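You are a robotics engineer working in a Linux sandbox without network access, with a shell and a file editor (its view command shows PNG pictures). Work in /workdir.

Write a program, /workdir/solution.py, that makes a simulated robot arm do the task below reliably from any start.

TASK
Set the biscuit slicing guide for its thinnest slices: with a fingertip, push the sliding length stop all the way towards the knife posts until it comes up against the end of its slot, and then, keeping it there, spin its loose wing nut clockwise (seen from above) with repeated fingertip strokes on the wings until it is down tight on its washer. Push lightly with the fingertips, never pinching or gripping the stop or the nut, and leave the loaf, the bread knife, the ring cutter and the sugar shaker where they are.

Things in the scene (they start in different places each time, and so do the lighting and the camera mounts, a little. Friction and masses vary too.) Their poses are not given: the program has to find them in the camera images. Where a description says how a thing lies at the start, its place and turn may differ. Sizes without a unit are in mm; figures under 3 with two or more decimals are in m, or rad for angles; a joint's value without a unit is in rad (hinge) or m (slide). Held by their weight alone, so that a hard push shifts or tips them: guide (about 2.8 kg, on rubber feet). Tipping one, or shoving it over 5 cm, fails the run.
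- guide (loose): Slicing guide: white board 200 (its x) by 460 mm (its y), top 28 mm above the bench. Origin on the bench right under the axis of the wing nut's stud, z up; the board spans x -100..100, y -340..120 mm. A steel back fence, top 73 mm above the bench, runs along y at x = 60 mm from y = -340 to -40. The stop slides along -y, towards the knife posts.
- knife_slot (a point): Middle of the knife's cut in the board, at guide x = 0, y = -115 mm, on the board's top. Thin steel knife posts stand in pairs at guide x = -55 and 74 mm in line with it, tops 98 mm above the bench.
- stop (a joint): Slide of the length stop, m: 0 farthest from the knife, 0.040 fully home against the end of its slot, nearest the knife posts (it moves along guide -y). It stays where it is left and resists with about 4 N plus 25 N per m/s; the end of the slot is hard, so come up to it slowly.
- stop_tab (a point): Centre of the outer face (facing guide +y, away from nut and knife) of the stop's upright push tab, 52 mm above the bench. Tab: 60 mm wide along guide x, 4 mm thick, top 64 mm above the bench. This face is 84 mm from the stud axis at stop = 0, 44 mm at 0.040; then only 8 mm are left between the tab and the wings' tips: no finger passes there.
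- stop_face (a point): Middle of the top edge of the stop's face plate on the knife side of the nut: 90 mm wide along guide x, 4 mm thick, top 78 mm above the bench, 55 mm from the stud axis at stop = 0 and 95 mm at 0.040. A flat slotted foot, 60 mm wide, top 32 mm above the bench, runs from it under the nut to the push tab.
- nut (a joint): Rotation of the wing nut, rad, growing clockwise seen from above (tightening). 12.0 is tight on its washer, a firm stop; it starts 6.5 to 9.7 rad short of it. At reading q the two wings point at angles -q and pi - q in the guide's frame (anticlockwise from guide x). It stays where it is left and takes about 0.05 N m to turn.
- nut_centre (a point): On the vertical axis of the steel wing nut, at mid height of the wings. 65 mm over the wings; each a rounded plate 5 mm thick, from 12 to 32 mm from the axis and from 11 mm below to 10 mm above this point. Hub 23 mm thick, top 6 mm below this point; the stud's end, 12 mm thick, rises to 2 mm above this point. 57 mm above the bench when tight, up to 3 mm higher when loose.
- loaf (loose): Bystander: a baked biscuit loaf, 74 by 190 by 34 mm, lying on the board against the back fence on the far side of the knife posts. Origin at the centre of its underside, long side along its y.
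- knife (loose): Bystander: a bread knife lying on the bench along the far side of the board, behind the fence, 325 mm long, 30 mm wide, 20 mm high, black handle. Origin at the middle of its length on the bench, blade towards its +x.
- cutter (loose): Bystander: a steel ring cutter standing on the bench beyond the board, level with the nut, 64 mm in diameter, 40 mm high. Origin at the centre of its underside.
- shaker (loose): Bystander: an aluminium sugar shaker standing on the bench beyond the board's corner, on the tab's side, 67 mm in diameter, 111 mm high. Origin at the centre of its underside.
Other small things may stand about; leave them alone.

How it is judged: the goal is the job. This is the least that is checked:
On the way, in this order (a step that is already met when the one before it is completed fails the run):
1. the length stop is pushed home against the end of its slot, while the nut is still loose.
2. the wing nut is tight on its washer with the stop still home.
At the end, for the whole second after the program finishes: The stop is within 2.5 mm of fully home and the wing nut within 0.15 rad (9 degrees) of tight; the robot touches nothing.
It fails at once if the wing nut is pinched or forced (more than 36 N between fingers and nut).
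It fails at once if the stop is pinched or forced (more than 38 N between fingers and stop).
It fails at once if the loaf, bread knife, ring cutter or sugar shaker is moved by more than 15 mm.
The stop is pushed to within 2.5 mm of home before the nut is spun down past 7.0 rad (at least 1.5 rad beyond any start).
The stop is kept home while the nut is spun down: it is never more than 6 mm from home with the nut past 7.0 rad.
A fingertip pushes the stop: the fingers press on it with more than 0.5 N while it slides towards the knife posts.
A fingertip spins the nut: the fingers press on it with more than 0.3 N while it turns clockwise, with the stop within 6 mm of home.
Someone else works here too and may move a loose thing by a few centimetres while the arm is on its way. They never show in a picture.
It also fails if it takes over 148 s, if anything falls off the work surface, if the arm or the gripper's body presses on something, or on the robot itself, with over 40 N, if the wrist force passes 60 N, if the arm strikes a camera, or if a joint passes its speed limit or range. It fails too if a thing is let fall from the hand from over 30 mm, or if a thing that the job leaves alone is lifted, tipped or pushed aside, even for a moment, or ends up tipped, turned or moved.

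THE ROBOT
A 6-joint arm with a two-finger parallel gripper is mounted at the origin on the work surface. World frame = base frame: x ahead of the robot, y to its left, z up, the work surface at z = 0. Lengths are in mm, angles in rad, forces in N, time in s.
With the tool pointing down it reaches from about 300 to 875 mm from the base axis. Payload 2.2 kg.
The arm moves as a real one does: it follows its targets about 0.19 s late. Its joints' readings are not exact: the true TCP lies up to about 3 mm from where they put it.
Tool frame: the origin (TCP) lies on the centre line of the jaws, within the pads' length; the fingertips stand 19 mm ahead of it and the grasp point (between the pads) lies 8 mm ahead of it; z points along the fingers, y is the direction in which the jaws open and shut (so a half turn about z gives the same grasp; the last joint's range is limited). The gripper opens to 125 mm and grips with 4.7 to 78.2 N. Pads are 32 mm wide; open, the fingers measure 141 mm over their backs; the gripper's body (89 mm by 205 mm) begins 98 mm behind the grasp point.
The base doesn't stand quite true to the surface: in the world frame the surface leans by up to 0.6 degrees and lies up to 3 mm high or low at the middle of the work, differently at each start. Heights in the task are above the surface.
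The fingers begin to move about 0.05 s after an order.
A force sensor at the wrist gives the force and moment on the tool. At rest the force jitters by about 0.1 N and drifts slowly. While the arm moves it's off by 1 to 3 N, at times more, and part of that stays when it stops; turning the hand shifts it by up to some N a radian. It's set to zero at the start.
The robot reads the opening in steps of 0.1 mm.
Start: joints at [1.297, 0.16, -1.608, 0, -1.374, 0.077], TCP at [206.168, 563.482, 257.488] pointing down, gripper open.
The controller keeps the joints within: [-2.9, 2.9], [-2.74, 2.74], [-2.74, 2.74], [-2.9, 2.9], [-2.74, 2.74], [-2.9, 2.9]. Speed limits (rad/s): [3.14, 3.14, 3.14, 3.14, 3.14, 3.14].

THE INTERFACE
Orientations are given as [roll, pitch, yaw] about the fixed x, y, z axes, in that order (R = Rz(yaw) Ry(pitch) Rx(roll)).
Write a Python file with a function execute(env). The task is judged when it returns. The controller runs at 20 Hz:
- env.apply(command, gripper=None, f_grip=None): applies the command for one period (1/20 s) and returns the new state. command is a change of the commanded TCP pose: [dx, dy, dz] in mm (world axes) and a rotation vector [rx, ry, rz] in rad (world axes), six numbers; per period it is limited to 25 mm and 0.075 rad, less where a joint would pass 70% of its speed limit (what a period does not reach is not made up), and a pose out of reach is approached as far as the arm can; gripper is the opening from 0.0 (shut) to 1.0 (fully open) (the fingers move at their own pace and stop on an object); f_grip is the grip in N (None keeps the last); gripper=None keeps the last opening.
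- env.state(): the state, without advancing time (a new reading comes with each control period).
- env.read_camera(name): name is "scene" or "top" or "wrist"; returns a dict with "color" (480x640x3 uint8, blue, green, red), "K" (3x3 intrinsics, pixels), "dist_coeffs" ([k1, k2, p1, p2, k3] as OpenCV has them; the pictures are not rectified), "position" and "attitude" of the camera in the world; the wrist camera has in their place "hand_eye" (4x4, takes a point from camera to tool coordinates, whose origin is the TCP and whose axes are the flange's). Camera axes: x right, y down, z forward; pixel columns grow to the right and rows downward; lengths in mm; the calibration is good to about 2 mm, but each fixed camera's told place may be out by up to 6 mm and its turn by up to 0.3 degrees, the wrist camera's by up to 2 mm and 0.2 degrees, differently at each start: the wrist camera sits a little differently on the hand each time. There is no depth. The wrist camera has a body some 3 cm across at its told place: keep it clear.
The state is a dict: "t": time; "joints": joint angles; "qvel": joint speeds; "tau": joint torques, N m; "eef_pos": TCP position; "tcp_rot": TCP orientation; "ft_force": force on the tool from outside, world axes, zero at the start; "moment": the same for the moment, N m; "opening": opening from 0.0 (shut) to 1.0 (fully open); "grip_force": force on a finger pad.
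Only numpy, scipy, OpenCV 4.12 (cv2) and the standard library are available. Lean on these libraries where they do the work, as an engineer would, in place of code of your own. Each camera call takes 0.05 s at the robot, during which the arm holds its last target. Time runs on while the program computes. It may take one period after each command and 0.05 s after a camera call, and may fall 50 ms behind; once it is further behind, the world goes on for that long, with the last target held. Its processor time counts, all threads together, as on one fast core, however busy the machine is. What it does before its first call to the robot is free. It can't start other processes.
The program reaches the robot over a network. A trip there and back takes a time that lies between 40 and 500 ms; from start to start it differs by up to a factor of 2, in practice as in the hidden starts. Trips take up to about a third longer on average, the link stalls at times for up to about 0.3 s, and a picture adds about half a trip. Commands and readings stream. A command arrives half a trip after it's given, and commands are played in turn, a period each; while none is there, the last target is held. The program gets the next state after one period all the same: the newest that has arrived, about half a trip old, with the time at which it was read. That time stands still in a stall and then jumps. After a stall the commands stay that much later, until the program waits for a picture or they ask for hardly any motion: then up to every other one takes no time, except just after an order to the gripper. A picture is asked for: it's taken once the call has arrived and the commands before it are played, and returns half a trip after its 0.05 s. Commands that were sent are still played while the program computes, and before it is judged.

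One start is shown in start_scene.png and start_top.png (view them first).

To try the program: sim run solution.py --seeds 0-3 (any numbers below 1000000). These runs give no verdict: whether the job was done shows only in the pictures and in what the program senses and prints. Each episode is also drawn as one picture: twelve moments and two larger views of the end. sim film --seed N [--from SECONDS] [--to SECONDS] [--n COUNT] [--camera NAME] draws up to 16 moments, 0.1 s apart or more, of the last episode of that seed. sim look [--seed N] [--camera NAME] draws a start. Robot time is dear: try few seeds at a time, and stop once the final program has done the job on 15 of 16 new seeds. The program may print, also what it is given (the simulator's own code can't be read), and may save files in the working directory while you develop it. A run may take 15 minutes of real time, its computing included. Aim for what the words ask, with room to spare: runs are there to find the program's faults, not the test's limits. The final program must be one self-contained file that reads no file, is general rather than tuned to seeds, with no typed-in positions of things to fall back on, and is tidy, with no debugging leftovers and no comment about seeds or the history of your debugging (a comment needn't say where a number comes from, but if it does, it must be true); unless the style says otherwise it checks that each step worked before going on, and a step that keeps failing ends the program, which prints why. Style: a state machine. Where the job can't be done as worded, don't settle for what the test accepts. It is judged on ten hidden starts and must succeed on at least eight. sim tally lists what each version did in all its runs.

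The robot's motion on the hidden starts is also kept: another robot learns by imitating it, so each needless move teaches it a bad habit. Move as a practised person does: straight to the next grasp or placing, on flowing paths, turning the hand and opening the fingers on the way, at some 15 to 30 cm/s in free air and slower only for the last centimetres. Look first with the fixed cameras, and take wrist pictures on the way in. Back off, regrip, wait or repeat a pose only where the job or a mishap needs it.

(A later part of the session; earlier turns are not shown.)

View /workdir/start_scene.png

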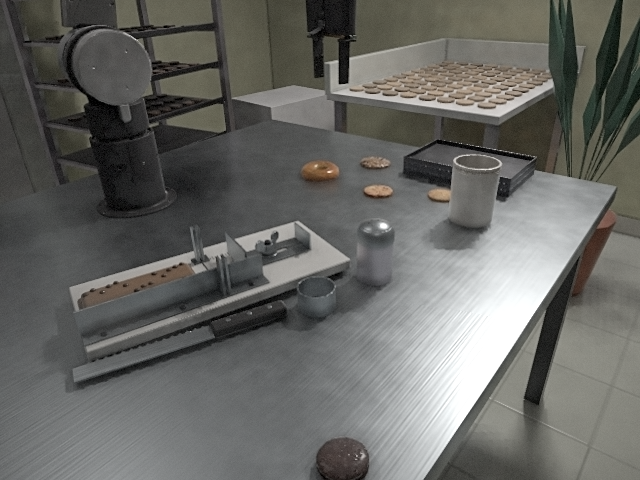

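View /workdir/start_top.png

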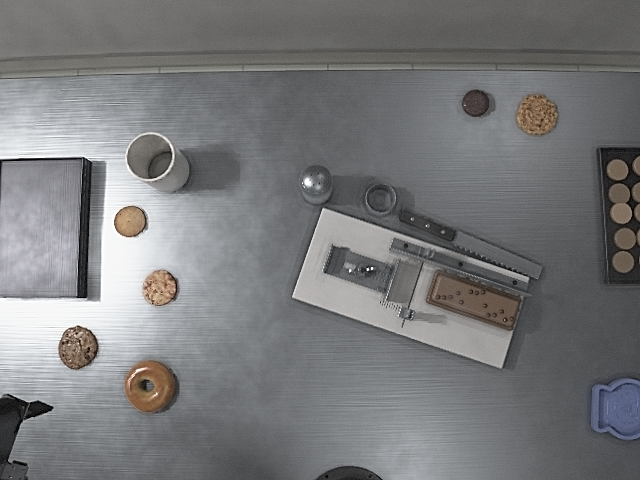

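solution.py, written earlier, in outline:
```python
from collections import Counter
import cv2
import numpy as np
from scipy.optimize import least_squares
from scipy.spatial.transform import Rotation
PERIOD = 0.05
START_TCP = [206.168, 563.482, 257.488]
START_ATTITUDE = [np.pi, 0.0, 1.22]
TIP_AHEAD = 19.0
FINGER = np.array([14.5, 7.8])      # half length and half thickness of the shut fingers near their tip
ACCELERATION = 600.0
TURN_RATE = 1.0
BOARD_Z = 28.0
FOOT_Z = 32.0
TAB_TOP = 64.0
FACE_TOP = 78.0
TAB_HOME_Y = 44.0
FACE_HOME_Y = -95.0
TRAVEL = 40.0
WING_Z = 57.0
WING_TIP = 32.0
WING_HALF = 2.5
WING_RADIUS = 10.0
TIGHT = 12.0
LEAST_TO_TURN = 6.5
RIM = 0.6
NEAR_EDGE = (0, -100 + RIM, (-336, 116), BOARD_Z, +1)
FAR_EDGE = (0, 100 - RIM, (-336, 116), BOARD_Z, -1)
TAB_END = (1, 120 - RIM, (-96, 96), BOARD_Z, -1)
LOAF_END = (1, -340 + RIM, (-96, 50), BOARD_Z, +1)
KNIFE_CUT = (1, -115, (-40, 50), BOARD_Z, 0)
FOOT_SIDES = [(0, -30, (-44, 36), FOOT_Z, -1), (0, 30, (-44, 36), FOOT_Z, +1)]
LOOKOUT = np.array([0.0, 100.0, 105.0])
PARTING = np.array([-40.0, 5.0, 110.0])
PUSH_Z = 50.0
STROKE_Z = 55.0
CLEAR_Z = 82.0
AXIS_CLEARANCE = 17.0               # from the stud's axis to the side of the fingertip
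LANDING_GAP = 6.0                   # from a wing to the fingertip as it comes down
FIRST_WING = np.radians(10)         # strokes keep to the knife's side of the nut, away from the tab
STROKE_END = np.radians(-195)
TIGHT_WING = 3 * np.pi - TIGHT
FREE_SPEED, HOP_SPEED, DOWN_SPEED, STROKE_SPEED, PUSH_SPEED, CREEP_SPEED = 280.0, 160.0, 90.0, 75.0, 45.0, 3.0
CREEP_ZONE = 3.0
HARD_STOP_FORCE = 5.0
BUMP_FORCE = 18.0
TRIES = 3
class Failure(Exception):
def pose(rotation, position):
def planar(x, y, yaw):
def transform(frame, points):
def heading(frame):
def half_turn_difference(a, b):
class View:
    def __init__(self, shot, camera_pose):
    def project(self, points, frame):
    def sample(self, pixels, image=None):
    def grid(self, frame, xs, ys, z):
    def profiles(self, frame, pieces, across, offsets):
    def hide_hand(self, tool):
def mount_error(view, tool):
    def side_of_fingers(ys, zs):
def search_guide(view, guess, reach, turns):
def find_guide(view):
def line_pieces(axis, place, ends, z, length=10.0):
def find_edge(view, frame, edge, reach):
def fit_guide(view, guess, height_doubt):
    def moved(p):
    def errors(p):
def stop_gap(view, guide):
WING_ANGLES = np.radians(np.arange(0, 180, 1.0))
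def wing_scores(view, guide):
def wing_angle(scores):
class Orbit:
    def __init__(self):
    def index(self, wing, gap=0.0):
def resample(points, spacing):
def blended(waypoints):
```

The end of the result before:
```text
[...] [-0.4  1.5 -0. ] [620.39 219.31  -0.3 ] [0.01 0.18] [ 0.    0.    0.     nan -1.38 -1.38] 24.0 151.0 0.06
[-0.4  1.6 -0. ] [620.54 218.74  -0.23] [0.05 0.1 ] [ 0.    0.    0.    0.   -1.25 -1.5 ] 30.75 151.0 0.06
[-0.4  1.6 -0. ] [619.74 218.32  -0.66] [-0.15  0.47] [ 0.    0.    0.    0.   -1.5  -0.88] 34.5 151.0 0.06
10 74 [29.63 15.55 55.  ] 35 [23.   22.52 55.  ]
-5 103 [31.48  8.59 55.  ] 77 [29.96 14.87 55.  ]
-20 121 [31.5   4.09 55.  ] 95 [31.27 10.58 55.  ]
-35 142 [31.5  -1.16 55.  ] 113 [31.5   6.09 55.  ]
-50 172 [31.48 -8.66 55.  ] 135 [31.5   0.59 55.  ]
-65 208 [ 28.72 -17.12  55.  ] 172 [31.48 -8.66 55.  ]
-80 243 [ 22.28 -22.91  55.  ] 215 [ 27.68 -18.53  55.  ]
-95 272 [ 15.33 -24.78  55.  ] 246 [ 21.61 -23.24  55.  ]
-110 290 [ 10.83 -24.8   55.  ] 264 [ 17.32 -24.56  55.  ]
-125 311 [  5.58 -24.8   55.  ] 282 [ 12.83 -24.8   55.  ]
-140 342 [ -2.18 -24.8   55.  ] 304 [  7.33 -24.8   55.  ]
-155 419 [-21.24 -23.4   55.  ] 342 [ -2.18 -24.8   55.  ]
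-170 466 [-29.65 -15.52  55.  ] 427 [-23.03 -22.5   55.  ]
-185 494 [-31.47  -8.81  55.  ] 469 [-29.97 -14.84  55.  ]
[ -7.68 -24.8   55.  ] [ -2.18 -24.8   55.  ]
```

```bash
cd /workdir; cat solution.py wrap.py > dev.py; sim run dev.py --seeds 0
cat > plot.py <<'E'
from solution import *
import pickle,sys
np.set_printoptions(precision=1,suppress=True,linewidth=200)
G,m,sh,log=pickle.load(open(sys.argv[1],'rb'));Gi=np.linalg.inv(G)
cmd=np.array(START_TCP)+np.cumsum([c[:3] for c,s in log],0)-[0,0,19]
z=sh[1]['state']['ft_force']
a=int(sys.argv[2]) if len(sys.argv)>2 else sh[1]['k']
b=int(sys.argv[3]) if len(sys.argv)>3 else len(log)
for k in range(a,b,int(sys.argv[4]) if len(sys.argv)>4 else 1):
    s=log[k][1];print(k,round(s['t'],2),transform(Gi,cmd[k]),transform(Gi@tool_pose(s),[0,0,19]),(s['ft_force']-z)@G[:3,:3])
E
python3 plot.py $(ls -t d/r_*|head -1)
```

```text
seed 0: ran (24.4 s, 0.1 s of it while the program computed)
  peaks (forces smoothed over 0.04 s; joint_speed as a share of its limit): {'wrist_N': 12.43, 'joint_speed': 0.16}
  printed:
    sight [574.44  48.65   2.97] [ 0.07 -0.1  -0.  ] 18.0 1.0471975511965976
    push [-0.03 51.65 50.21] [-0.  47.3 50. ]
    check [573.71  48.67   2.97] 0.25 1.064650843716541 1.064650843716541
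    tight 2.8554826794493264 6.14999999999997
    end [573.15  49.04   2.92] -2.5 0.5585053606381855 0.5663706143591725
    /workdir/d/r_45517_1086.pkl
seed 0 drawn, picture: /workdir/pics/film_5_0.png
1 run
80 5.42 [  3.6 105.2 101.1] [  3.9 105.4 101.9] [-0.1  0.1 -0.1]
81 5.47 [  3.2 104.7  99.1] [  3.9 105.4 101.9] [-0.1  0.   0.1]
82 5.52 [  2.7 103.8  95.6] [  3.9 105.4 101.9] [-0.2 -0.1  0.1]
83 5.55 [  1.9 102.7  90.9] [  3.9 105.4 101.9] [-0.  -0.1  0.3]
84 5.58 [  1.  101.3  84.7] [  3.9 105.4 101.9] [-0.1  0.  -0.2]
85 5.62 [  0.3 100.3  78.3] [  3.9 105.4 101.9] [-0.2  0.1  0.1]
86 5.67 [ 0.1 99.9 72.8] [  3.8 105.4 101.9] [0.1 0.1 0.2]
87 5.72 [ 0.  99.8 68.2] [  3.8 105.4 101.9] [ 0.  -0.1  0.2]
88 5.82 [ 0.  99.8 63.8] [  3.8 105.4 101.9] [0.1 0.1 0.1]
89 5.87 [ 0.  99.8 59.4] [  3.8 105.4 101.9] [ 0.  -0.   0.2]
90 5.92 [ 0.  99.5 55.2] [  3.9 105.5 101.9] [ 0.1 -0.2  0.3]
91 5.93 [ 0.  97.8 52. ] [  4.  105.6 101.9] [0.1 0.2 0.4]
92 5.93 [ 0.  95.3 50.5] [  4.  105.6 101.9] [0.1 0.2 0.4]
93 5.98 [ 0.  92.8 50. ] [  4.6 106.1 101.6] [0.4 0.6 1.2]
94 6.03 [ 0.  90.6 50. ] [  4.8 106.1 100.2] [0.5 0.7 1.4]
95 6.08 [ 0.  88.4 50. ] [  4.1 105.1  97.4] [0.2 1.2 0.1]
96 6.21 [ 0.  86.2 50. ] [  1.6 102.4  91.3] [-0.5 -0.8  0. ]
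97 6.26 [ 0. 84. 50.] [  2.4 102.9  89.9] [-0.2 -0.5  1.4]
98 6.31 [ 0.  81.8 50. ] [  2.6 102.9  87. ] [-0.1 -0.4  1.5]
99 6.32 [ 0.  79.6 50. ] [  2.6 102.8  86.3] [-0.1 -0.5  2.2]
100 6.34 [ 0.  77.4 50. ] [  2.2 102.3  83.9] [-0.  -0.2  1.4]
101 6.39 [ 0.  75.2 50. ] [  1.  101.   78.4] [-0.1 -0.4 -0.2]
102 6.44 [ 0. 73. 50.] [  0.1 100.   72.8] [-0.8 -0.4 -1.1]
103 6.49 [ 0.  70.9 50. ] [-0.3 99.6 67.9] [-1.1 -0.5 -1.2]
104 6.58 [ 0.  68.7 50. ] [-0.1 99.5 60.7] [-0.4 -0.1 -0.1]
105 6.62 [ 0.  66.5 50. ] [-0.3 98.7 57. ] [-0.3  0.5 -0.1]
106 6.67 [ 0.  64.3 50. ] [-0.6 97.1 53.9] [ 0.2  0.4 -0.3]
107 6.74 [ 0.  62.1 50. ] [-0.7 94.3 51.5] [-0.2 -0.2  0.1]
108 6.79 [ 0.  59.9 50. ] [-0.4 92.4 50.3] [ 0.3  0.1 -0.5]
109 6.84 [ 0.  57.7 50. ] [-0.5 90.1 49.7] [ 0.3 -0.1 -0. ]
110 6.89 [ 0.  55.7 50. ] [-0.3 88.  49.7] [0.2 0.  0.9]
111 6.93 [ 0.  54.8 50. ] [-0.  86.4 49.9] [-0.   0.4  0.6]
112 6.98 [ 0.  54.6 50. ] [ 0.2 84.5 50.1] [0.1 0.4 0.4]
113 7.03 [ 0.  54.5 50. ] [ 0.3 82.4 50.3] [ 0.8 -0.3  0.2]
114 7.08 [ 0.  54.3 50. ] [ 0.2 80.2 50.3] [0.2 0.4 0.3]
115 7.08 [ 0.  54.2 50. ] [ 0.2 80.2 50.3] [0.2 0.4 0.3]
116 7.09 [ 0. 54. 50.] [ 0.2 79.8 50.3] [-0.5  0.4  0.5]
117 7.14 [ 0.  53.9 50. ] [ 0.2 77.6 50.3] [-0.3  0.5  1. ]
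118 7.19 [ 0.  53.7 50. ] [ 0.2 76.6 50.3] [-1.2  4.9 -0.2]
119 7.24 [ 0.  53.6 50. ] [ 0.2 75.8 50.3] [-0.4  6.4 -1.6]
120 7.41 [ 0.  53.4 50. ] [ 0.1 68.3 50.3] [-1.1  5.7 -1.2]
121 7.46 [ 0.  53.3 50. ] [ 0.1 66.1 50.3] [-1.   5.9 -1.3]
122 7.46 [ 0.  53.1 50. ] [ 0.1 66.1 50.3] [-1.   5.9 -1.3]
123 7.47 [ 0. 53. 50.] [ 0.1 65.4 50.3] [-0.9  5.7 -1.4]
124 7.53 [ 0.  52.8 50. ] [ 0.  63.2 50.3] [-0.6  5.8 -1.5]
125 7.58 [ 0.  52.7 50. ] [ 0.  61.1 50.3] [-0.4  5.5 -2.2]
126 7.62 [ 0.  52.5 50. ] [-0.  59.2 50.3] [-0.7  4.8 -2.3]
127 7.74 [ 0.  52.4 50. ] [-0.  56.5 50.2] [-0.7  4.8 -1. ]
128 7.79 [ 0.  52.2 50. ] [-0.  55.8 50.2] [-0.8  4.9 -0.7]
129 7.84 [ 0.  52.1 50. ] [-0.  55.3 50.2] [-0.9  4.5 -0. ]
130 7.84 [ 0.  51.9 50. ] [-0.  55.3 50.2] [-0.9  4.5 -0. ]
131 7.84 [ 0.  51.8 50. ] [-0.  55.3 50.2] [-0.9  4.5 -0. ]
132 7.88 [ 0.  51.6 50. ] [-0.  55.  50.2] [-1.1  4.4  0.5]
133 7.93 [ 0.  51.5 50. ] [-0.  54.8 50.2] [-1.3  4.9  0.4]
134 7.98 [ 0.  51.3 50. ] [-0.  54.5 50.2] [-1.5  4.2  0.6]
135 8.03 [ 0.  51.2 50. ] [-0.  54.3 50.2] [-1.5  4.2  0.7]
136 8.19 [ 0. 51. 50.] [-0.  53.5 50.1] [-1.8  4.6  1.5]
137 8.28 [ 0.  50.9 50. ] [-0.  53.1 50.1] [-1.7  4.5  1.6]
138 8.32 [ 0.  50.7 50. ] [-0.  52.9 50.1] [-1.7  3.9  1.9]
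139 8.38 [ 0.  50.6 50. ] [-0.1 52.6 50.1] [-1.8  4.1  1.7]
140 8.42 [ 0.  50.4 50. ] [-0.1 52.4 50.1] [-2.   4.2  2. ]
141 8.42 [ 0.  50.3 50. ] [-0.1 52.4 50.1] [-2.   4.2  2. ]
142 8.43 [ 0.  50.1 50. ] [-0.  52.4 50.1] [-1.9  4.2  2. ]
143 8.47 [ 0. 50. 50.] [-0.1 52.2 50.1] [-2.   4.1  2.2]
144 8.53 [ 0.  49.8 50. ] [-0.1 52.  50.1] [-2.1  4.4  2. ]
145 8.57 [ 0.  49.7 50. ] [-0.  51.8 50.1] [-1.8  4.2  1.9]
146 8.72 [ 0.  49.5 50. ] [-0.1 51.7 50.1] [-1.8  5.3  1.8]
147 8.77 [ 0.  49.4 50. ] [-0.1 51.7 50.1] [-1.7  5.9  1.5]
148 8.81 [ 0.  49.2 50. ] [-0.1 51.7 50.2] [-1.9  6.   1.6]
149 8.86 [ 0.  49.1 50. ] [-0.  51.7 50.2] [-2.1  6.3  1.3]
150 8.91 [ 0.  48.9 50. ] [-0.  51.7 50.2] [-2.1  6.5  1.5]
151 8.96 [ 0.  48.8 50. ] [-0.  51.7 50.2] [-2.1  6.9  1.5]
152 8.99 [ 0.  48.6 50. ] [-0.  51.7 50.2] [-2.3  7.1  1.4]
153 9.01 [ 0.  48.5 50. ] [-0.  51.7 50.2] [-2.3  7.2  1.3]
154 9.06 [ 0.  48.3 50. ] [-0.  51.7 50.2] [-2.5  7.5  1.2]
155 9.11 [ 0.  48.2 50. ] [-0.  51.7 50.2] [-2.6  7.6  1.1]
156 9.16 [ 0. 48. 50.] [-0.  51.7 50.2] [-2.5  8.2  1.1]
157 9.23 [ 0.  47.9 50. ] [-0.  51.6 50.2] [-2.8  8.4  0.9]
158 9.28 [ 0.  47.7 50. ] [-0.  51.7 50.2] [-2.7  8.6  1. ]
159 9.33 [ 0.  47.6 50. ] [-0.  51.6 50.2] [-2.8  8.8  0.8]
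160 9.4 [ 0.  47.4 50. ] [-0.  51.6 50.2] [-2.7  9.   0.8]
161 9.45 [ 0.  47.3 50. ] [-0.  51.6 50.2] [-2.8  9.2  0.7]
162 9.5 [ 0. 48. 50.] [-0.  51.6 50.2] [-2.9  9.4  0.5]
163 9.55 [ 0. 50. 50.] [-0.  51.6 50.2] [-2.8  9.9  0.5]
164 9.62 [ 0.  52.1 50. ] [-0.  51.6 50.2] [-2.7 10.5  0.5]
165 9.68 [ 0.  54.1 50. ] [-0.  51.6 50.2] [-2.9 10.4  0.3]
166 9.72 [ 0.  54.8 50. ] [-0.  51.6 50.2] [-3.1 10.9 -0. ]
167 9.76 [ 0.  54.8 50. ] [-0.  51.6 50.2] [-2.9 11.   0.1]
168 9.77 [ 0.  54.8 50. ] [-0.  51.6 50.2] [-3.2 11.1  0.1]
169 9.82 [ 0.  54.8 50. ] [-0.  51.6 50.2] [-2.9 11.4 -0.1]
170 9.87 [ 0.  54.8 50. ] [-0.  51.6 50.3] [-3.  11.4 -0.2]
171 9.92 [ 0.  54.8 50. ] [-0.  51.6 50.3] [-3.1 11.8 -0.1]
172 10.0 [ 0.  54.8 50. ] [-0.  51.6 50.3] [-3.  12.1 -0.4]
173 10.05 [ 0.  54.8 50. ] [-0.  51.6 50.3] [-3.1 11.9 -0.2]
174 10.1 [ 0.  54.8 50. ] [-0.  51.6 50.3] [-2.9 11.9 -0. ]
175 10.14 [ 0.  54.8 50. ] [-0.  51.6 50.2] [-3.1 10.9  0.8]
176 10.18 [ 0.  54.8 50. ] [ 0.  51.7 50.2] [-2.9  7.8  2.4]
177 10.23 [ 0.  54.8 50. ] [-0.  51.7 50.1] [-3.   5.3  3.2]
178 10.28 [ 0.  54.8 50. ] [-0.  51.7 50.1] [-2.5  3.7  3.4]
179 10.33 [ 0.  54.8 50. ] [ 0.1 51.7 49.9] [-1.5  3.1  2.6]
180 10.41 [ 0.  54.8 50. ] [ 0.3 51.7 49.7] [-1.4  1.9  1.9]
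181 10.46 [ 0.  54.8 50. ] [ 0.4 51.8 49.6] [-0.5  1.2  1. ]
182 10.51 [ 0.  54.8 50. ] [ 0.5 51.8 49.5] [0.1 0.4 0.5]
183 10.53 [ 0.  54.8 50. ] [ 0.5 51.8 49.4] [0.1 0.1 0.2]
184 10.53 [ 0.  54.8 50. ] [ 0.5 51.8 49.4] [0.1 0.1 0.2]
185 10.57 [ 0.  54.8 50. ] [ 0.4 51.9 49.4] [ 0.  -0.2 -0. ]
186 10.62 [ 0.  54.8 50. ] [ 0.3 52.3 49.4] [ 0.2 -0.   0.1]
187 10.67 [ 0.  54.8 50. ] [ 0.4 52.7 49.6] [0.5 0.1 0.6]
188 11.55 [ 0.  54.9 50.7] [-0.  54.8 50. ] [ 0.   0.3 -0. ]
189 11.6 [ 0.  55.1 52.9] [-0.  54.8 50. ] [-0.2  0.  -0.1]
190 11.65 [ 0.  55.4 56.5] [-0.  54.8 50. ] [-0.2  0.2  0. ]
191 11.68 [ 0.  55.9 61.6] [-0.  54.8 50. ] [-0.   0.2  0.1]
192 11.73 [ 0.  56.5 68. ] [-0.  54.8 50. ] [ 0.   0.2 -0.1]
193 11.78 [ 0.  56.9 74.1] [-0.  54.8 50. ] [ 0.1  0.2 -0.1]
194 11.83 [ 0.3 55.8 78.5] [-0.  54.8 50. ] [-0.1  0.1 -0.2]
195 11.89 [ 0.9 52.6 81.2] [-0.1 54.8 50. ] [ 0.2  0.1 -0.2]
196 11.94 [ 1.8 47.8 82. ] [-0.  54.8 50. ] [-0.2  0.3 -0.1]
197 11.99 [ 2.9 41.5 82. ] [-0.  54.8 50. ] [-0.   0.2  0. ]
198 12.04 [ 4.2 33.9 82. ] [-0.  54.8 50. ] [-0.1  0.1 -0. ]
199 12.1 [ 5.6 26.2 82. ] [-0.  54.8 50. ] [-0.1 -0.  -0.2]
200 12.15 [ 7.  18.4 82. ] [-0.  54.8 50. ] [-0.   0.1 -0.1]
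201 12.2 [ 8.3 10.6 82. ] [-0.  54.8 50. ] [ 0.2  0.2 -0. ]
202 12.25 [ 9.7  2.9 82. ] [-0.3 54.6 50.3] [-0.   0.7 -0.5]
203 12.25 [11.1 -4.9 82. ] [-0.3 54.6 50.3] [-0.   0.7 -0.5]
204 12.28 [ 12.3 -12.1  82. ] [-0.6 54.4 50.7] [-0.3  0.5 -1.1]
205 12.32 [ 13.4 -17.9  81.7] [-1.2 54.2 52.5] [-0.5  0.3 -1.1]
206 12.38 [ 14.1 -22.   79.8] [-1.3 54.5 56.1] [-0.5  0.1 -1.9]
207 12.43 [ 14.5 -24.3  76. ] [-0.9 55.3 61.3] [-1.1  0.6 -0.6]
208 12.54 [ 14.6 -24.8  71.3] [ 1.  56.8 74.5] [-0.   1.8  1.5]
209 12.59 [ 14.6 -24.8  66.9] [ 1.2 55.7 78.3] [-1.   2.1  0.7]
210 12.65 [ 14.6 -24.8  62.5] [ 2.6 51.9 81.3] [-0.   1.9  1. ]
211 12.7 [ 14.6 -24.8  58.2] [ 4.  46.6 82.7] [ 0.5 -0.2  1. ]
212 12.75 [ 13.7 -24.8  55.4] [ 4.7 39.7 82.8] [-1.  -0.2  1.4]
213 12.8 [ 11.1 -24.8  55. ] [ 5.3 31.7 82.4] [-1.1  0.5 -0. ]
214 12.83 [  7.5 -24.8  55. ] [ 5.7 26.2 82.1] [-1.3 -0.1  0.7]
215 12.88 [  3.8 -24.8  55. ] [ 6.6 18.  81.9] [-1.1  0.2  0.1]
216 12.93 [  0.1 -24.8  55. ] [ 7.7 10.  81.9] [ 0.1 -0.3 -0.2]
217 12.98 [ -3.6 -24.8  55. ] [ 9.3  2.4 82. ] [ 0.4 -0.9  0.6]
218 13.04 [ -7.3 -24.8  55. ] [11.1 -5.9 82. ] [ 1.  -0.7  1. ]
219 13.09 [-11.  -24.8  55. ] [ 12.6 -12.   81.7] [ 0.5 -0.1  0.4]
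220 13.14 [-14.7 -24.8  55. ] [ 13.9 -16.7  80.5] [ 1.  -1.5  1.2]
221 13.19 [-18.3 -24.4  55. ] [ 14.7 -20.   78.1] [ 0.5 -0.1  0.9]
222 13.26 [-21.8 -23.1  55. ] [ 14.9 -22.4  73.7] [-0.4 -0.1  0.6]
223 13.31 [-24.9 -21.2  55. ] [ 15.  -23.2  69.6] [ 0.6 -0.   0.1]
224 13.36 [-27.6 -18.7  55. ] [ 14.6 -23.8  65.2] [ 1.1  0.2 -0.3]
225 13.4 [-29.6 -15.6  55. ] [ 13.9 -24.2  61.6] [ 0.8  0.4 -0.7]
226 13.45 [-30.9 -12.1  55. ] [ 12.5 -24.9  58.3] [-0.3  1.2  0.2]
227 13.5 [-31.5  -8.7  55. ] [ 10.8 -25.8  56.3] [-0.  -0.3 -0.4]
228 13.55 [-31.5  -6.6  55. ] [  8.4 -25.9  55. ] [ 0.2  0.5 -0.5]
229 13.59 [-31.5  -5.8  55. ] [  7.2 -25.5  55. ] [ 4.1 -0.6 -0.7]
230 13.59 [-31.5  -5.9  55.8] [  7.2 -25.5  55. ] [ 4.1 -0.6 -0.7]
231 13.6 [-31.5  -6.1  58. ] [  7.  -25.4  55.1] [ 3.5 -0.1 -1.7]
232 13.65 [-31.5  -6.5  61.6] [  4.6 -24.8  55.5] [ 4.1 -0.  -1.1]
233 13.7 [-31.5  -7.1  66.8] [  0.8 -24.6  55.8] [ 3.8 -0.1 -0.2]
234 13.75 [-31.5  -7.8  72.9] [ -3.5 -24.9  55.9] [ 2.6 -0.3  0.7]
235 13.88 [-30.3  -7.9  77.8] [-14.2 -25.   55.3] [ 0.5 -1.1 -0. ]
236 13.93 [-27.4  -7.3  80.8] [-18.2 -24.5  55.1] [ 0.9 -2.6  0.2]
237 14.01 [-22.8  -5.9  82. ] [-23.3 -21.9  55.1] [ 1.  -1.9  0.7]
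238 14.06 [-16.7  -3.9  82. ] [-25.8 -19.5  55.2] [ 0.7 -0.7  0.5]
239 14.11 [-9.4 -1.4 82. ] [-27.7 -16.6  55.2] [ 1.2 -1.4  0.7]
240 14.16 [-1.9  1.1 82. ] [-29.1 -13.6  55.2] [ 1.2 -0.4  0.1]
241 14.2 [ 5.7  3.6 82. ] [-30.1 -11.5  55.2] [ 1.8 -1.2  0.3]
242 14.25 [13.2  6.1 82. ] [-30.9  -9.8  55.1] [ 2.8 -2.8  1. ]
243 14.3 [20.   8.4 82. ] [-31.1  -8.6  55.1] [ 3.1 -2.8 -0.1]
244 14.35 [25.3 10.1 81.5] [-31.7  -7.9  55.3] [ 2.3 -2.7 -1.2]
245 14.38 [28.9 11.4 79.2] [-32.4  -7.8  55.8] [ 2.  -2.7 -1.7]
246 14.43 [30.7 12.  74.9] [-33.8  -7.7  57.5] [-0.5 -0.5 -2.9]
247 14.48 [31.  12.1 70.3] [-34.1  -7.5  61.3] [-1.1  0.  -1. ]
248 14.53 [31.  12.1 65.8] [-33.3  -7.2  66.6] [-0.2 -0.5 -0.5]
249 14.55 [31.  12.1 61.3] [-32.9  -6.9  68.4] [-0.4 -1.  -0.2]
250 14.6 [31.  11.9 57.3] [-30.7  -5.4  73.8] [-1.1  0.6  0.9]
251 14.65 [31.2 10.6 55.1] [-27.5  -4.2  78.1] [-0.7 -0.4  1.4]
252 14.7 [31.5  7.6 55. ] [-23.5  -3.2  80.9] [-0.9 -0.2  0.4]
253 14.76 [31.5  3.9 55. ] [-17.3  -1.6  82.4] [-0.8  0.1  1.3]
254 14.81 [31.5  0.2 55. ] [-11.3  -0.1  82.5] [-0.3  0.8  1.3]
255 14.86 [31.5 -3.6 55. ] [-4.9  1.7 82.4] [-1.1 -1.  -1.1]
256 14.91 [31.5 -7.3 55. ] [ 2.   3.9 82.3] [-0.8 -1.3 -1. ]
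257 14.93 [ 31.2 -11.   55. ] [ 4.4  4.6 82.2] [ 0.4 -0.9 -0.7]
258 14.95 [ 30.1 -14.6  55. ] [ 7.9  5.7 82.2] [-0.1 -0.6 -0.1]
259 15.0 [ 28.2 -17.8  55. ] [14.6  7.9 81.9] [ 0.2 -0.5 -0.2]
260 15.05 [ 25.7 -20.6  55. ] [20.5  9.8 81.1] [ 0.5 -0.4  1.7]
261 15.1 [ 22.7 -22.7  55. ] [24.8 11.  79.4] [0.7 1.6 1.8]
262 15.22 [ 19.2 -24.1  55. ] [28.3 11.4 69.8] [0.3 0.8 0.1]
263 15.28 [ 15.6 -24.8  55. ] [28.7 11.5 65.6] [-0.2  0.  -0.8]
264 15.36 [ 11.8 -24.8  55. ] [30.4 11.8 60.6] [ 0.9  0.6 -0.9]
265 15.41 [  8.1 -24.8  55. ] [30.9 10.7 58.5] [0.5 0.6 0.5]
266 15.46 [  4.4 -24.8  55. ] [31.   8.2 57.1] [-0.1  1.4  0.5]
267 15.5 [  0.6 -24.8  55. ] [31.2  6.3 56.2] [-0.6  4.1  3. ]
268 15.53 [ -3.1 -24.8  55. ] [31.4  4.8 56.1] [-1.9  3.9  2.4]
269 15.58 [ -6.8 -24.8  55. ] [31.2  2.  55.9] [-1.9  4.6  1.2]
270 15.63 [-10.6 -24.8  55. ] [31.8 -1.9 55.6] [0.4 4.4 0.2]
271 15.68 [-14.3 -24.8  55. ] [31.9 -5.9 55.5] [ 1.5  3.9 -0.4]
272 15.75 [-18.  -24.4  55. ] [ 31.  -11.1  55.5] [ 2.3  3.3 -0.1]
273 15.8 [-21.5 -23.3  55. ] [ 29.6 -14.9  55.5] [1.6 3.2 0. ]
274 15.85 [-24.7 -21.4  55. ] [ 27.6 -18.2  55.4] [ 1.9  2.4 -0.1]
275 15.9 [-27.4 -18.8  55. ] [ 24.8 -20.6  55.4] [ 2.1  2.5 -0.4]
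276 15.95 [-29.5 -15.7  55. ] [ 21.7 -22.5  55.4] [ 1.8  2.6 -0.2]
277 16.0 [-30.9 -12.3  55. ] [ 18.6 -24.   55.5] [1.7 1.8 0.6]
278 16.05 [-31.5  -8.8  55. ] [ 16.2 -24.8  55.6] [ 4.5  1.5 -1.1]
279 16.08 [-31.5  -6.6  55. ] [ 14.2 -24.9  55.7] [ 5.7  2.5 -1.9]
280 16.13 [-31.5  -5.8  55. ] [ 10.5 -25.   55.8] [ 4.9  2.1 -1.1]
281 16.18 [-31.5  -5.9  55.8] [  6.5 -25.5  56. ] [4.6 0.4 0.7]
282 16.23 [-31.5  -6.1  57.9] [  2.1 -25.9  55.9] [ 3.9 -0.3 -0.2]
283 16.3 [-31.5  -6.5  61.6] [ -4.1 -26.3  55.4] [ 3.2 -1.2 -0. ]
284 16.35 [-31.5  -7.1  66.8] [ -8.4 -26.4  55. ] [ 2.6 -1.4  0.1]
285 16.4 [-31.5  -7.8  72.9] [-12.4 -26.3  54.9] [ 1.1 -2.1  0.6]
286 16.4 [-30.3  -8.   77.8] [-12.4 -26.3  54.9] [ 1.1 -2.1  0.6]
287 16.51 [-27.5  -7.3  80.8] [-20.4 -24.4  54.7] [ 1.2 -0.9  0.4]
288 16.56 [-22.8  -5.9  82. ] [-23.3 -22.4  54.9] [ 0.8 -2.1 -0.3]
289 16.61 [-16.7  -3.9  82. ] [-25.8 -19.9  55. ] [ 1.3 -1.6 -0.2]
290 16.65 [-9.4 -1.4 82. ] [-27.6 -17.5  55.1] [ 1.2 -1.7  0.2]
291 16.7 [-1.9  1.1 82. ] [-29.1 -14.4  55.1] [ 0.5 -1.  -0.2]
292 16.75 [ 5.7  3.6 82. ] [-30.2 -11.6  55.1] [ 1.6 -1.2  0.3]
293 16.8 [13.2  6.1 82. ] [-31.1  -9.9  54.9] [ 2.8 -2.3  1. ]
294 16.84 [19.8  8.3 82. ] [-31.2  -8.9  55. ] [ 3.7 -2.6 -0.2]
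295 16.88 [25.1 10.1 81.5] [-31.5  -8.3  55.1] [ 2.5 -2.8 -0.6]
296 16.93 [28.8 11.3 79.3] [-32.3  -7.9  55.6] [ 2.4 -2.3 -2. ]
297 16.98 [30.7 12.  75.1] [-33.6  -7.8  57.1] [-0.3 -1.2 -2. ]
298 17.02 [31.  12.1 70.5] [-34.2  -7.6  60.5] [-1.  -0.3 -0.7]
299 17.07 [31.  12.1 66. ] [-33.7  -7.4  64.7] [ 0.1 -2.  -1.1]
300 17.12 [31.  12.1 61.5] [-32.2  -6.4  70.3] [-0.8  0.7  1.5]
301 17.17 [31.  12.  57.4] [-29.7  -4.9  75.5] [-1.1  0.9  1.9]
302 17.22 [31.1 10.7 55.2] [-26.2  -3.9  79.2] [-0.3 -0.1  0.2]
303 17.29 [31.5  7.8 55. ] [-19.3  -2.1  82.1] [-1.4 -0.1  0.8]
304 17.34 [31.5  4.1 55. ] [-13.3  -0.6  82.6] [-0.1 -0.4 -0.3]
305 17.39 [31.5  0.4 55. ] [-7.1  1.  82.4] [-0.3 -0.1 -0.4]
306 17.46 [31.5 -3.4 55. ] [ 2.   3.9 82.3] [-0.2  0.4 -1. ]
307 17.51 [31.5 -7.1 55. ] [ 9.   6.1 82.2] [ 0.4  0.9 -1.3]
308 17.56 [ 31.2 -10.8  55. ] [15.1  8.  81.9] [-0.6  1.1 -1.5]
309 17.61 [ 30.2 -14.4  55. ] [20.7  9.9 81.1] [0.5 1.8 0.2]
310 17.62 [ 28.4 -17.6  55. ] [22.3 10.4 80.7] [ 0.9  1.9 -0.3]
311 17.68 [ 25.9 -20.4  55. ] [25.7 11.  78.6] [-0.2  1.   1. ]
312 17.73 [ 22.9 -22.6  55. ] [27.4 11.3 75.1] [-0.4 -0.2  0.4]
313 17.77 [ 19.5 -24.   55. ] [28.3 11.4 70.8] [-0.1  0.5 -0.4]
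314 17.8 [ 15.8 -24.7  55. ] [28.5 11.4 68.6] [0.6 0.1 0.7]
315 17.82 [ 12.1 -24.8  55. ] [28.6 11.5 67.2] [ 0.2 -0.4 -0.2]
316 17.87 [  8.4 -24.8  55. ] [29.4 11.8 63.5] [-0.   1.1 -0.8]
317 17.92 [  4.7 -24.8  55. ] [30.5 11.9 60.7] [ 0.4  1.8 -0.3]
318 17.97 [  1.1 -24.8  55. ] [30.9 10.8 58.6] [-0.2  1.8  0.5]
319 18.1 [ -1.3 -24.8  55. ] [31.4  4.6 56. ] [-2.2  4.2  2.6]
320 18.15 [ -2.2 -24.8  55. ] [31.3  1.6 55.8] [-2.7  4.9  0.5]
321 18.18 [ -2.3 -24.7  55. ] [31.6 -1.  55.6] [-0.9  3.7 -0.5]
322 18.22 [ -2.3 -24.5  55. ] [31.9 -3.7 55.5] [ 0.1  2.4 -0.1]
323 18.27 [ -2.4 -24.4  55. ] [31.7 -7.6 55.4] [ 1.   3.2 -0.5]
324 18.32 [ -2.5 -24.3  55. ] [ 30.9 -11.5  55.5] [1.2 3.4 0.3]
325 18.37 [ -2.6 -24.2  55. ] [ 29.5 -15.3  55.5] [1.9 2.4 1.3]
326 18.38 [ -2.7 -24.   55. ] [ 29.2 -15.8  55.5] [2.  3.2 1.2]
327 18.47 [ -2.7 -23.9  55. ] [ 24.6 -20.8  55.4] [ 1.9  2.3 -0.8]
328 18.52 [ -2.8 -23.8  55. ] [ 21.4 -22.6  55.4] [ 1.2  1.9 -0.4]
329 18.59 [ -2.9 -23.7  55. ] [ 17.1 -24.6  55.5] [ 2.2  2.6 -0.2]
330 18.64 [ -3.  -23.5  55. ] [ 14.4 -24.9  55.7] [ 3.9  2.7 -2. ]
331 18.69 [ -3.1 -23.4  55. ] [ 10.8 -25.1  55.8] [ 4.1  2.2 -0.9]
332 18.74 [ -3.1 -23.3  55. ] [  7.  -25.4  56. ] [4.1 0.7 1.1]
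333 18.79 [ -3.2 -23.2  55. ] [  3.5 -25.8  55.9] [3.3 0.4 1.3]
334 18.84 [ -3.3 -23.   55. ] [  0.7 -26.   55.6] [1.6 0.3 0.2]
335 18.89 [ -3.4 -22.9  55. ] [ -0.9 -25.9  55.3] [ 2.7 -0.2  0.7]
336 18.94 [ -3.5 -22.8  55. ] [ -1.6 -25.6  55.2] [ 2.8 -0.3  1. ]
337 19.01 [ -3.5 -22.6  55. ] [ -2.  -25.1  55.2] [ 2.6 -0.9  0.8]
338 19.06 [ -3.6 -22.5  55. ] [ -2.2 -24.9  55.2] [ 2.6 -0.9  1.7]
339 19.11 [ -3.7 -22.4  55. ] [ -2.3 -24.8  55.1] [ 2.6 -1.   1.8]
340 19.16 [ -3.8 -22.3  55. ] [ -2.5 -24.5  55.1] [ 2.2 -1.1  2.1]
341 19.21 [ -3.9 -22.1  55. ] [ -2.7 -24.3  55.1] [ 2.  -1.   2.2]
342 19.26 [ -3.9 -22.   55. ] [ -2.9 -24.1  55. ] [ 1.8 -1.1  2.2]
343 19.31 [ -4.  -21.9  55. ] [ -3.  -23.9  55. ] [ 1.9 -1.2  2.2]
344 19.33 [ -4.1 -21.8  55. ] [ -3.1 -23.9  55. ] [ 1.7 -1.3  2. ]
345 19.35 [ -4.2 -21.6  55. ] [ -3.1 -23.8  55. ] [ 1.9 -1.3  2.2]
346 19.4 [ -4.3 -21.5  55. ] [ -3.2 -23.7  55. ] [ 1.8 -1.6  2.1]
347 19.45 [ -4.4 -21.4  55. ] [ -3.3 -23.6  55. ] [ 1.5 -1.3  2.6]
348 19.5 [ -4.4 -21.3  55. ] [ -3.4 -23.4  55. ] [ 1.7 -1.4  2.6]
349 19.58 [ -4.5 -21.1  55. ] [ -3.6 -23.2  55. ] [ 1.9 -1.2  2.7]
350 19.63 [ -4.6 -21.   55. ] [ -3.7 -23.   55. ] [ 1.5 -1.1  2.8]
351 19.68 [ -4.7 -20.9  55. ] [ -3.8 -22.9  55. ] [ 1.7 -1.8  2.9]
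352 19.73 [ -4.8 -20.7  55. ] [ -3.8 -22.9  55. ] [ 2.  -2.3  3.2]
353 19.78 [ -4.8 -20.6  55. ] [ -3.8 -22.9  55. ] [ 2.3 -2.6  3.1]
354 19.83 [ -4.9 -20.5  55. ] [ -3.8 -22.8  55. ] [ 2.2 -3.2  3. ]
355 19.88 [ -5.  -20.4  55. ] [ -3.8 -22.8  55. ] [ 2.3 -3.6  3. ]
356 19.96 [ -5.1 -20.2  55. ] [ -3.9 -22.7  55. ] [ 2.7 -4.2  3.3]
357 20.01 [ -5.2 -20.1  55. ] [ -3.9 -22.7  55. ] [ 2.8 -4.6  3.1]
358 20.06 [ -5.2 -20.   55. ] [ -3.9 -22.6  55. ] [ 3.3 -5.   3.1]
359 20.1 [ -5.3 -19.9  55. ] [ -3.9 -22.6  55. ] [ 3.3 -5.3  3.2]
360 20.15 [ -5.4 -19.7  55. ] [ -4.  -22.6  55.1] [ 3.7 -5.6  3.3]
361 20.2 [ -5.5 -19.6  55. ] [ -4.  -22.6  55.1] [ 3.9 -5.9  3.2]
362 20.25 [ -5.1 -20.2  55. ] [ -4.  -22.5  55.1] [ 3.9 -6.1  3.1]
363 20.31 [ -4.  -21.9  55. ] [ -4.  -22.5  55.1] [ 4.  -6.3  2.9]
364 20.36 [ -2.9 -23.7  55. ] [ -4.  -22.5  55.1] [ 4.1 -6.6  3. ]
365 20.41 [ -1.7 -25.6  55.2] [ -4.1 -22.5  55.1] [ 4.3 -6.8  3.1]
366 20.46 [ -1.1 -26.5  57.1] [ -4.1 -22.4  55.1] [ 4.6 -7.2  2.9]
367 20.48 [ -1.1 -26.5  60.8] [ -4.1 -22.4  55.1] [ 4.7 -7.3  2.8]
368 20.53 [ -1.1 -26.5  65.8] [ -4.1 -22.4  55.1] [ 5.1 -7.4  2.8]
369 20.58 [ -1.2 -26.4  72.1] [ -4.1 -22.4  55.1] [ 5.1 -7.7  2.8]
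370 20.63 [ -2.2 -25.6  77.9] [ -4.1 -22.4  55.1] [ 5.4 -8.1  2.6]
371 20.68 [ -4.3 -23.9  82.7] [ -4.1 -22.3  55.1] [ 5.5 -8.1  2.6]
372 20.73 [ -7.8 -21.1  86.7] [ -4.1 -22.3  55.1] [ 5.3 -8.2  2.5]
373 20.77 [-12.4 -17.3  90.2] [ -4.1 -22.3  55.1] [ 5.5 -8.4  2.6]
374 20.82 [-17.7 -13.1  93.9] [ -4.1 -22.3  55.1] [ 5.5 -8.4  2.8]
375 20.9 [-22.9  -8.8  97.7] [ -4.1 -22.3  55.1] [ 5.3 -7.8  2.5]
376 20.95 [-28.1  -4.7 101.4] [ -4.  -22.5  55.1] [ 4.2 -6.4  2.8]
377 21.0 [-32.4  -1.2 104.5] [ -3.9 -22.7  55.1] [ 2.8 -4.1  2.8]
378 21.05 [-35.7   1.5 106.9] [ -3.8 -22.9  55. ] [ 1.8 -1.8  2.8]
379 21.09 [-38.1   3.5 108.6] [ -3.8 -23.2  55. ] [ 2.4 -0.   0.1]
380 21.14 [-39.5   4.6 109.6] [ -5.  -24.2  55.7] [-0.3  0.9 -1. ]
381 21.19 [-40.   5. 110.] [ -5.9 -25.4  58.5] [-0.3 -0.4 -0.8]
382 21.24 [-40.   5. 110.] [ -5.1 -25.5  63.3] [ 1.3  0.  -0.5]
383 21.28 [-40.   5. 110.] [ -4.1 -24.9  68.3] [-0.1  1.3  0.2]
384 21.33 [-40.   5. 110.] [ -3.5 -24.2  74.4] [1.5 0.7 0.6]
385 21.38 [-40.   5. 110.] [ -4.2 -23.4  79.8] [ 0.6 -0.7  0.4]
386 21.43 [-40.   5. 110.] [ -6.9 -21.2  84.4] [-0.2 -0.6  0.2]
387 21.44 [-40.   5. 110.] [ -7.4 -20.6  85.1] [-0.6 -1.1  0.5]
388 21.44 [-40.   5. 110.] [ -7.4 -20.6  85.1] [-0.6 -1.1  0.5]
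389 21.46 [-40.   5. 110.] [ -8.5 -19.5  86.7] [-0.3 -0.6 -0.2]
390 21.51 [-40.   5. 110.] [-11.9 -15.5  91.3] [-0.   0.1 -0.4]
391 21.56 [-40.   5. 110.] [-16.5 -11.5  95.3] [-0.7  0.3 -0.3]
392 21.61 [-40.   5. 110.] [-21.9  -7.7  98.7] [-0.6  1.2  0. ]
393 21.68 [-40.   5. 110.] [-29.   -2.5 103.1] [-0.8  1.5  0.4]
394 21.73 [-40.   5. 110.] [-32.6   0.4 105.6] [-0.4  1.1  0.6]
395 21.78 [-40.   5. 110.] [-35.3   2.5 107.5] [-0.5  1.8  0.6]
396 21.96 [-40.   5. 110.] [-39.3   4.7 109.5] [-0.1  0.7  0.1]
```

View /workdir/pics/film_5_0.png

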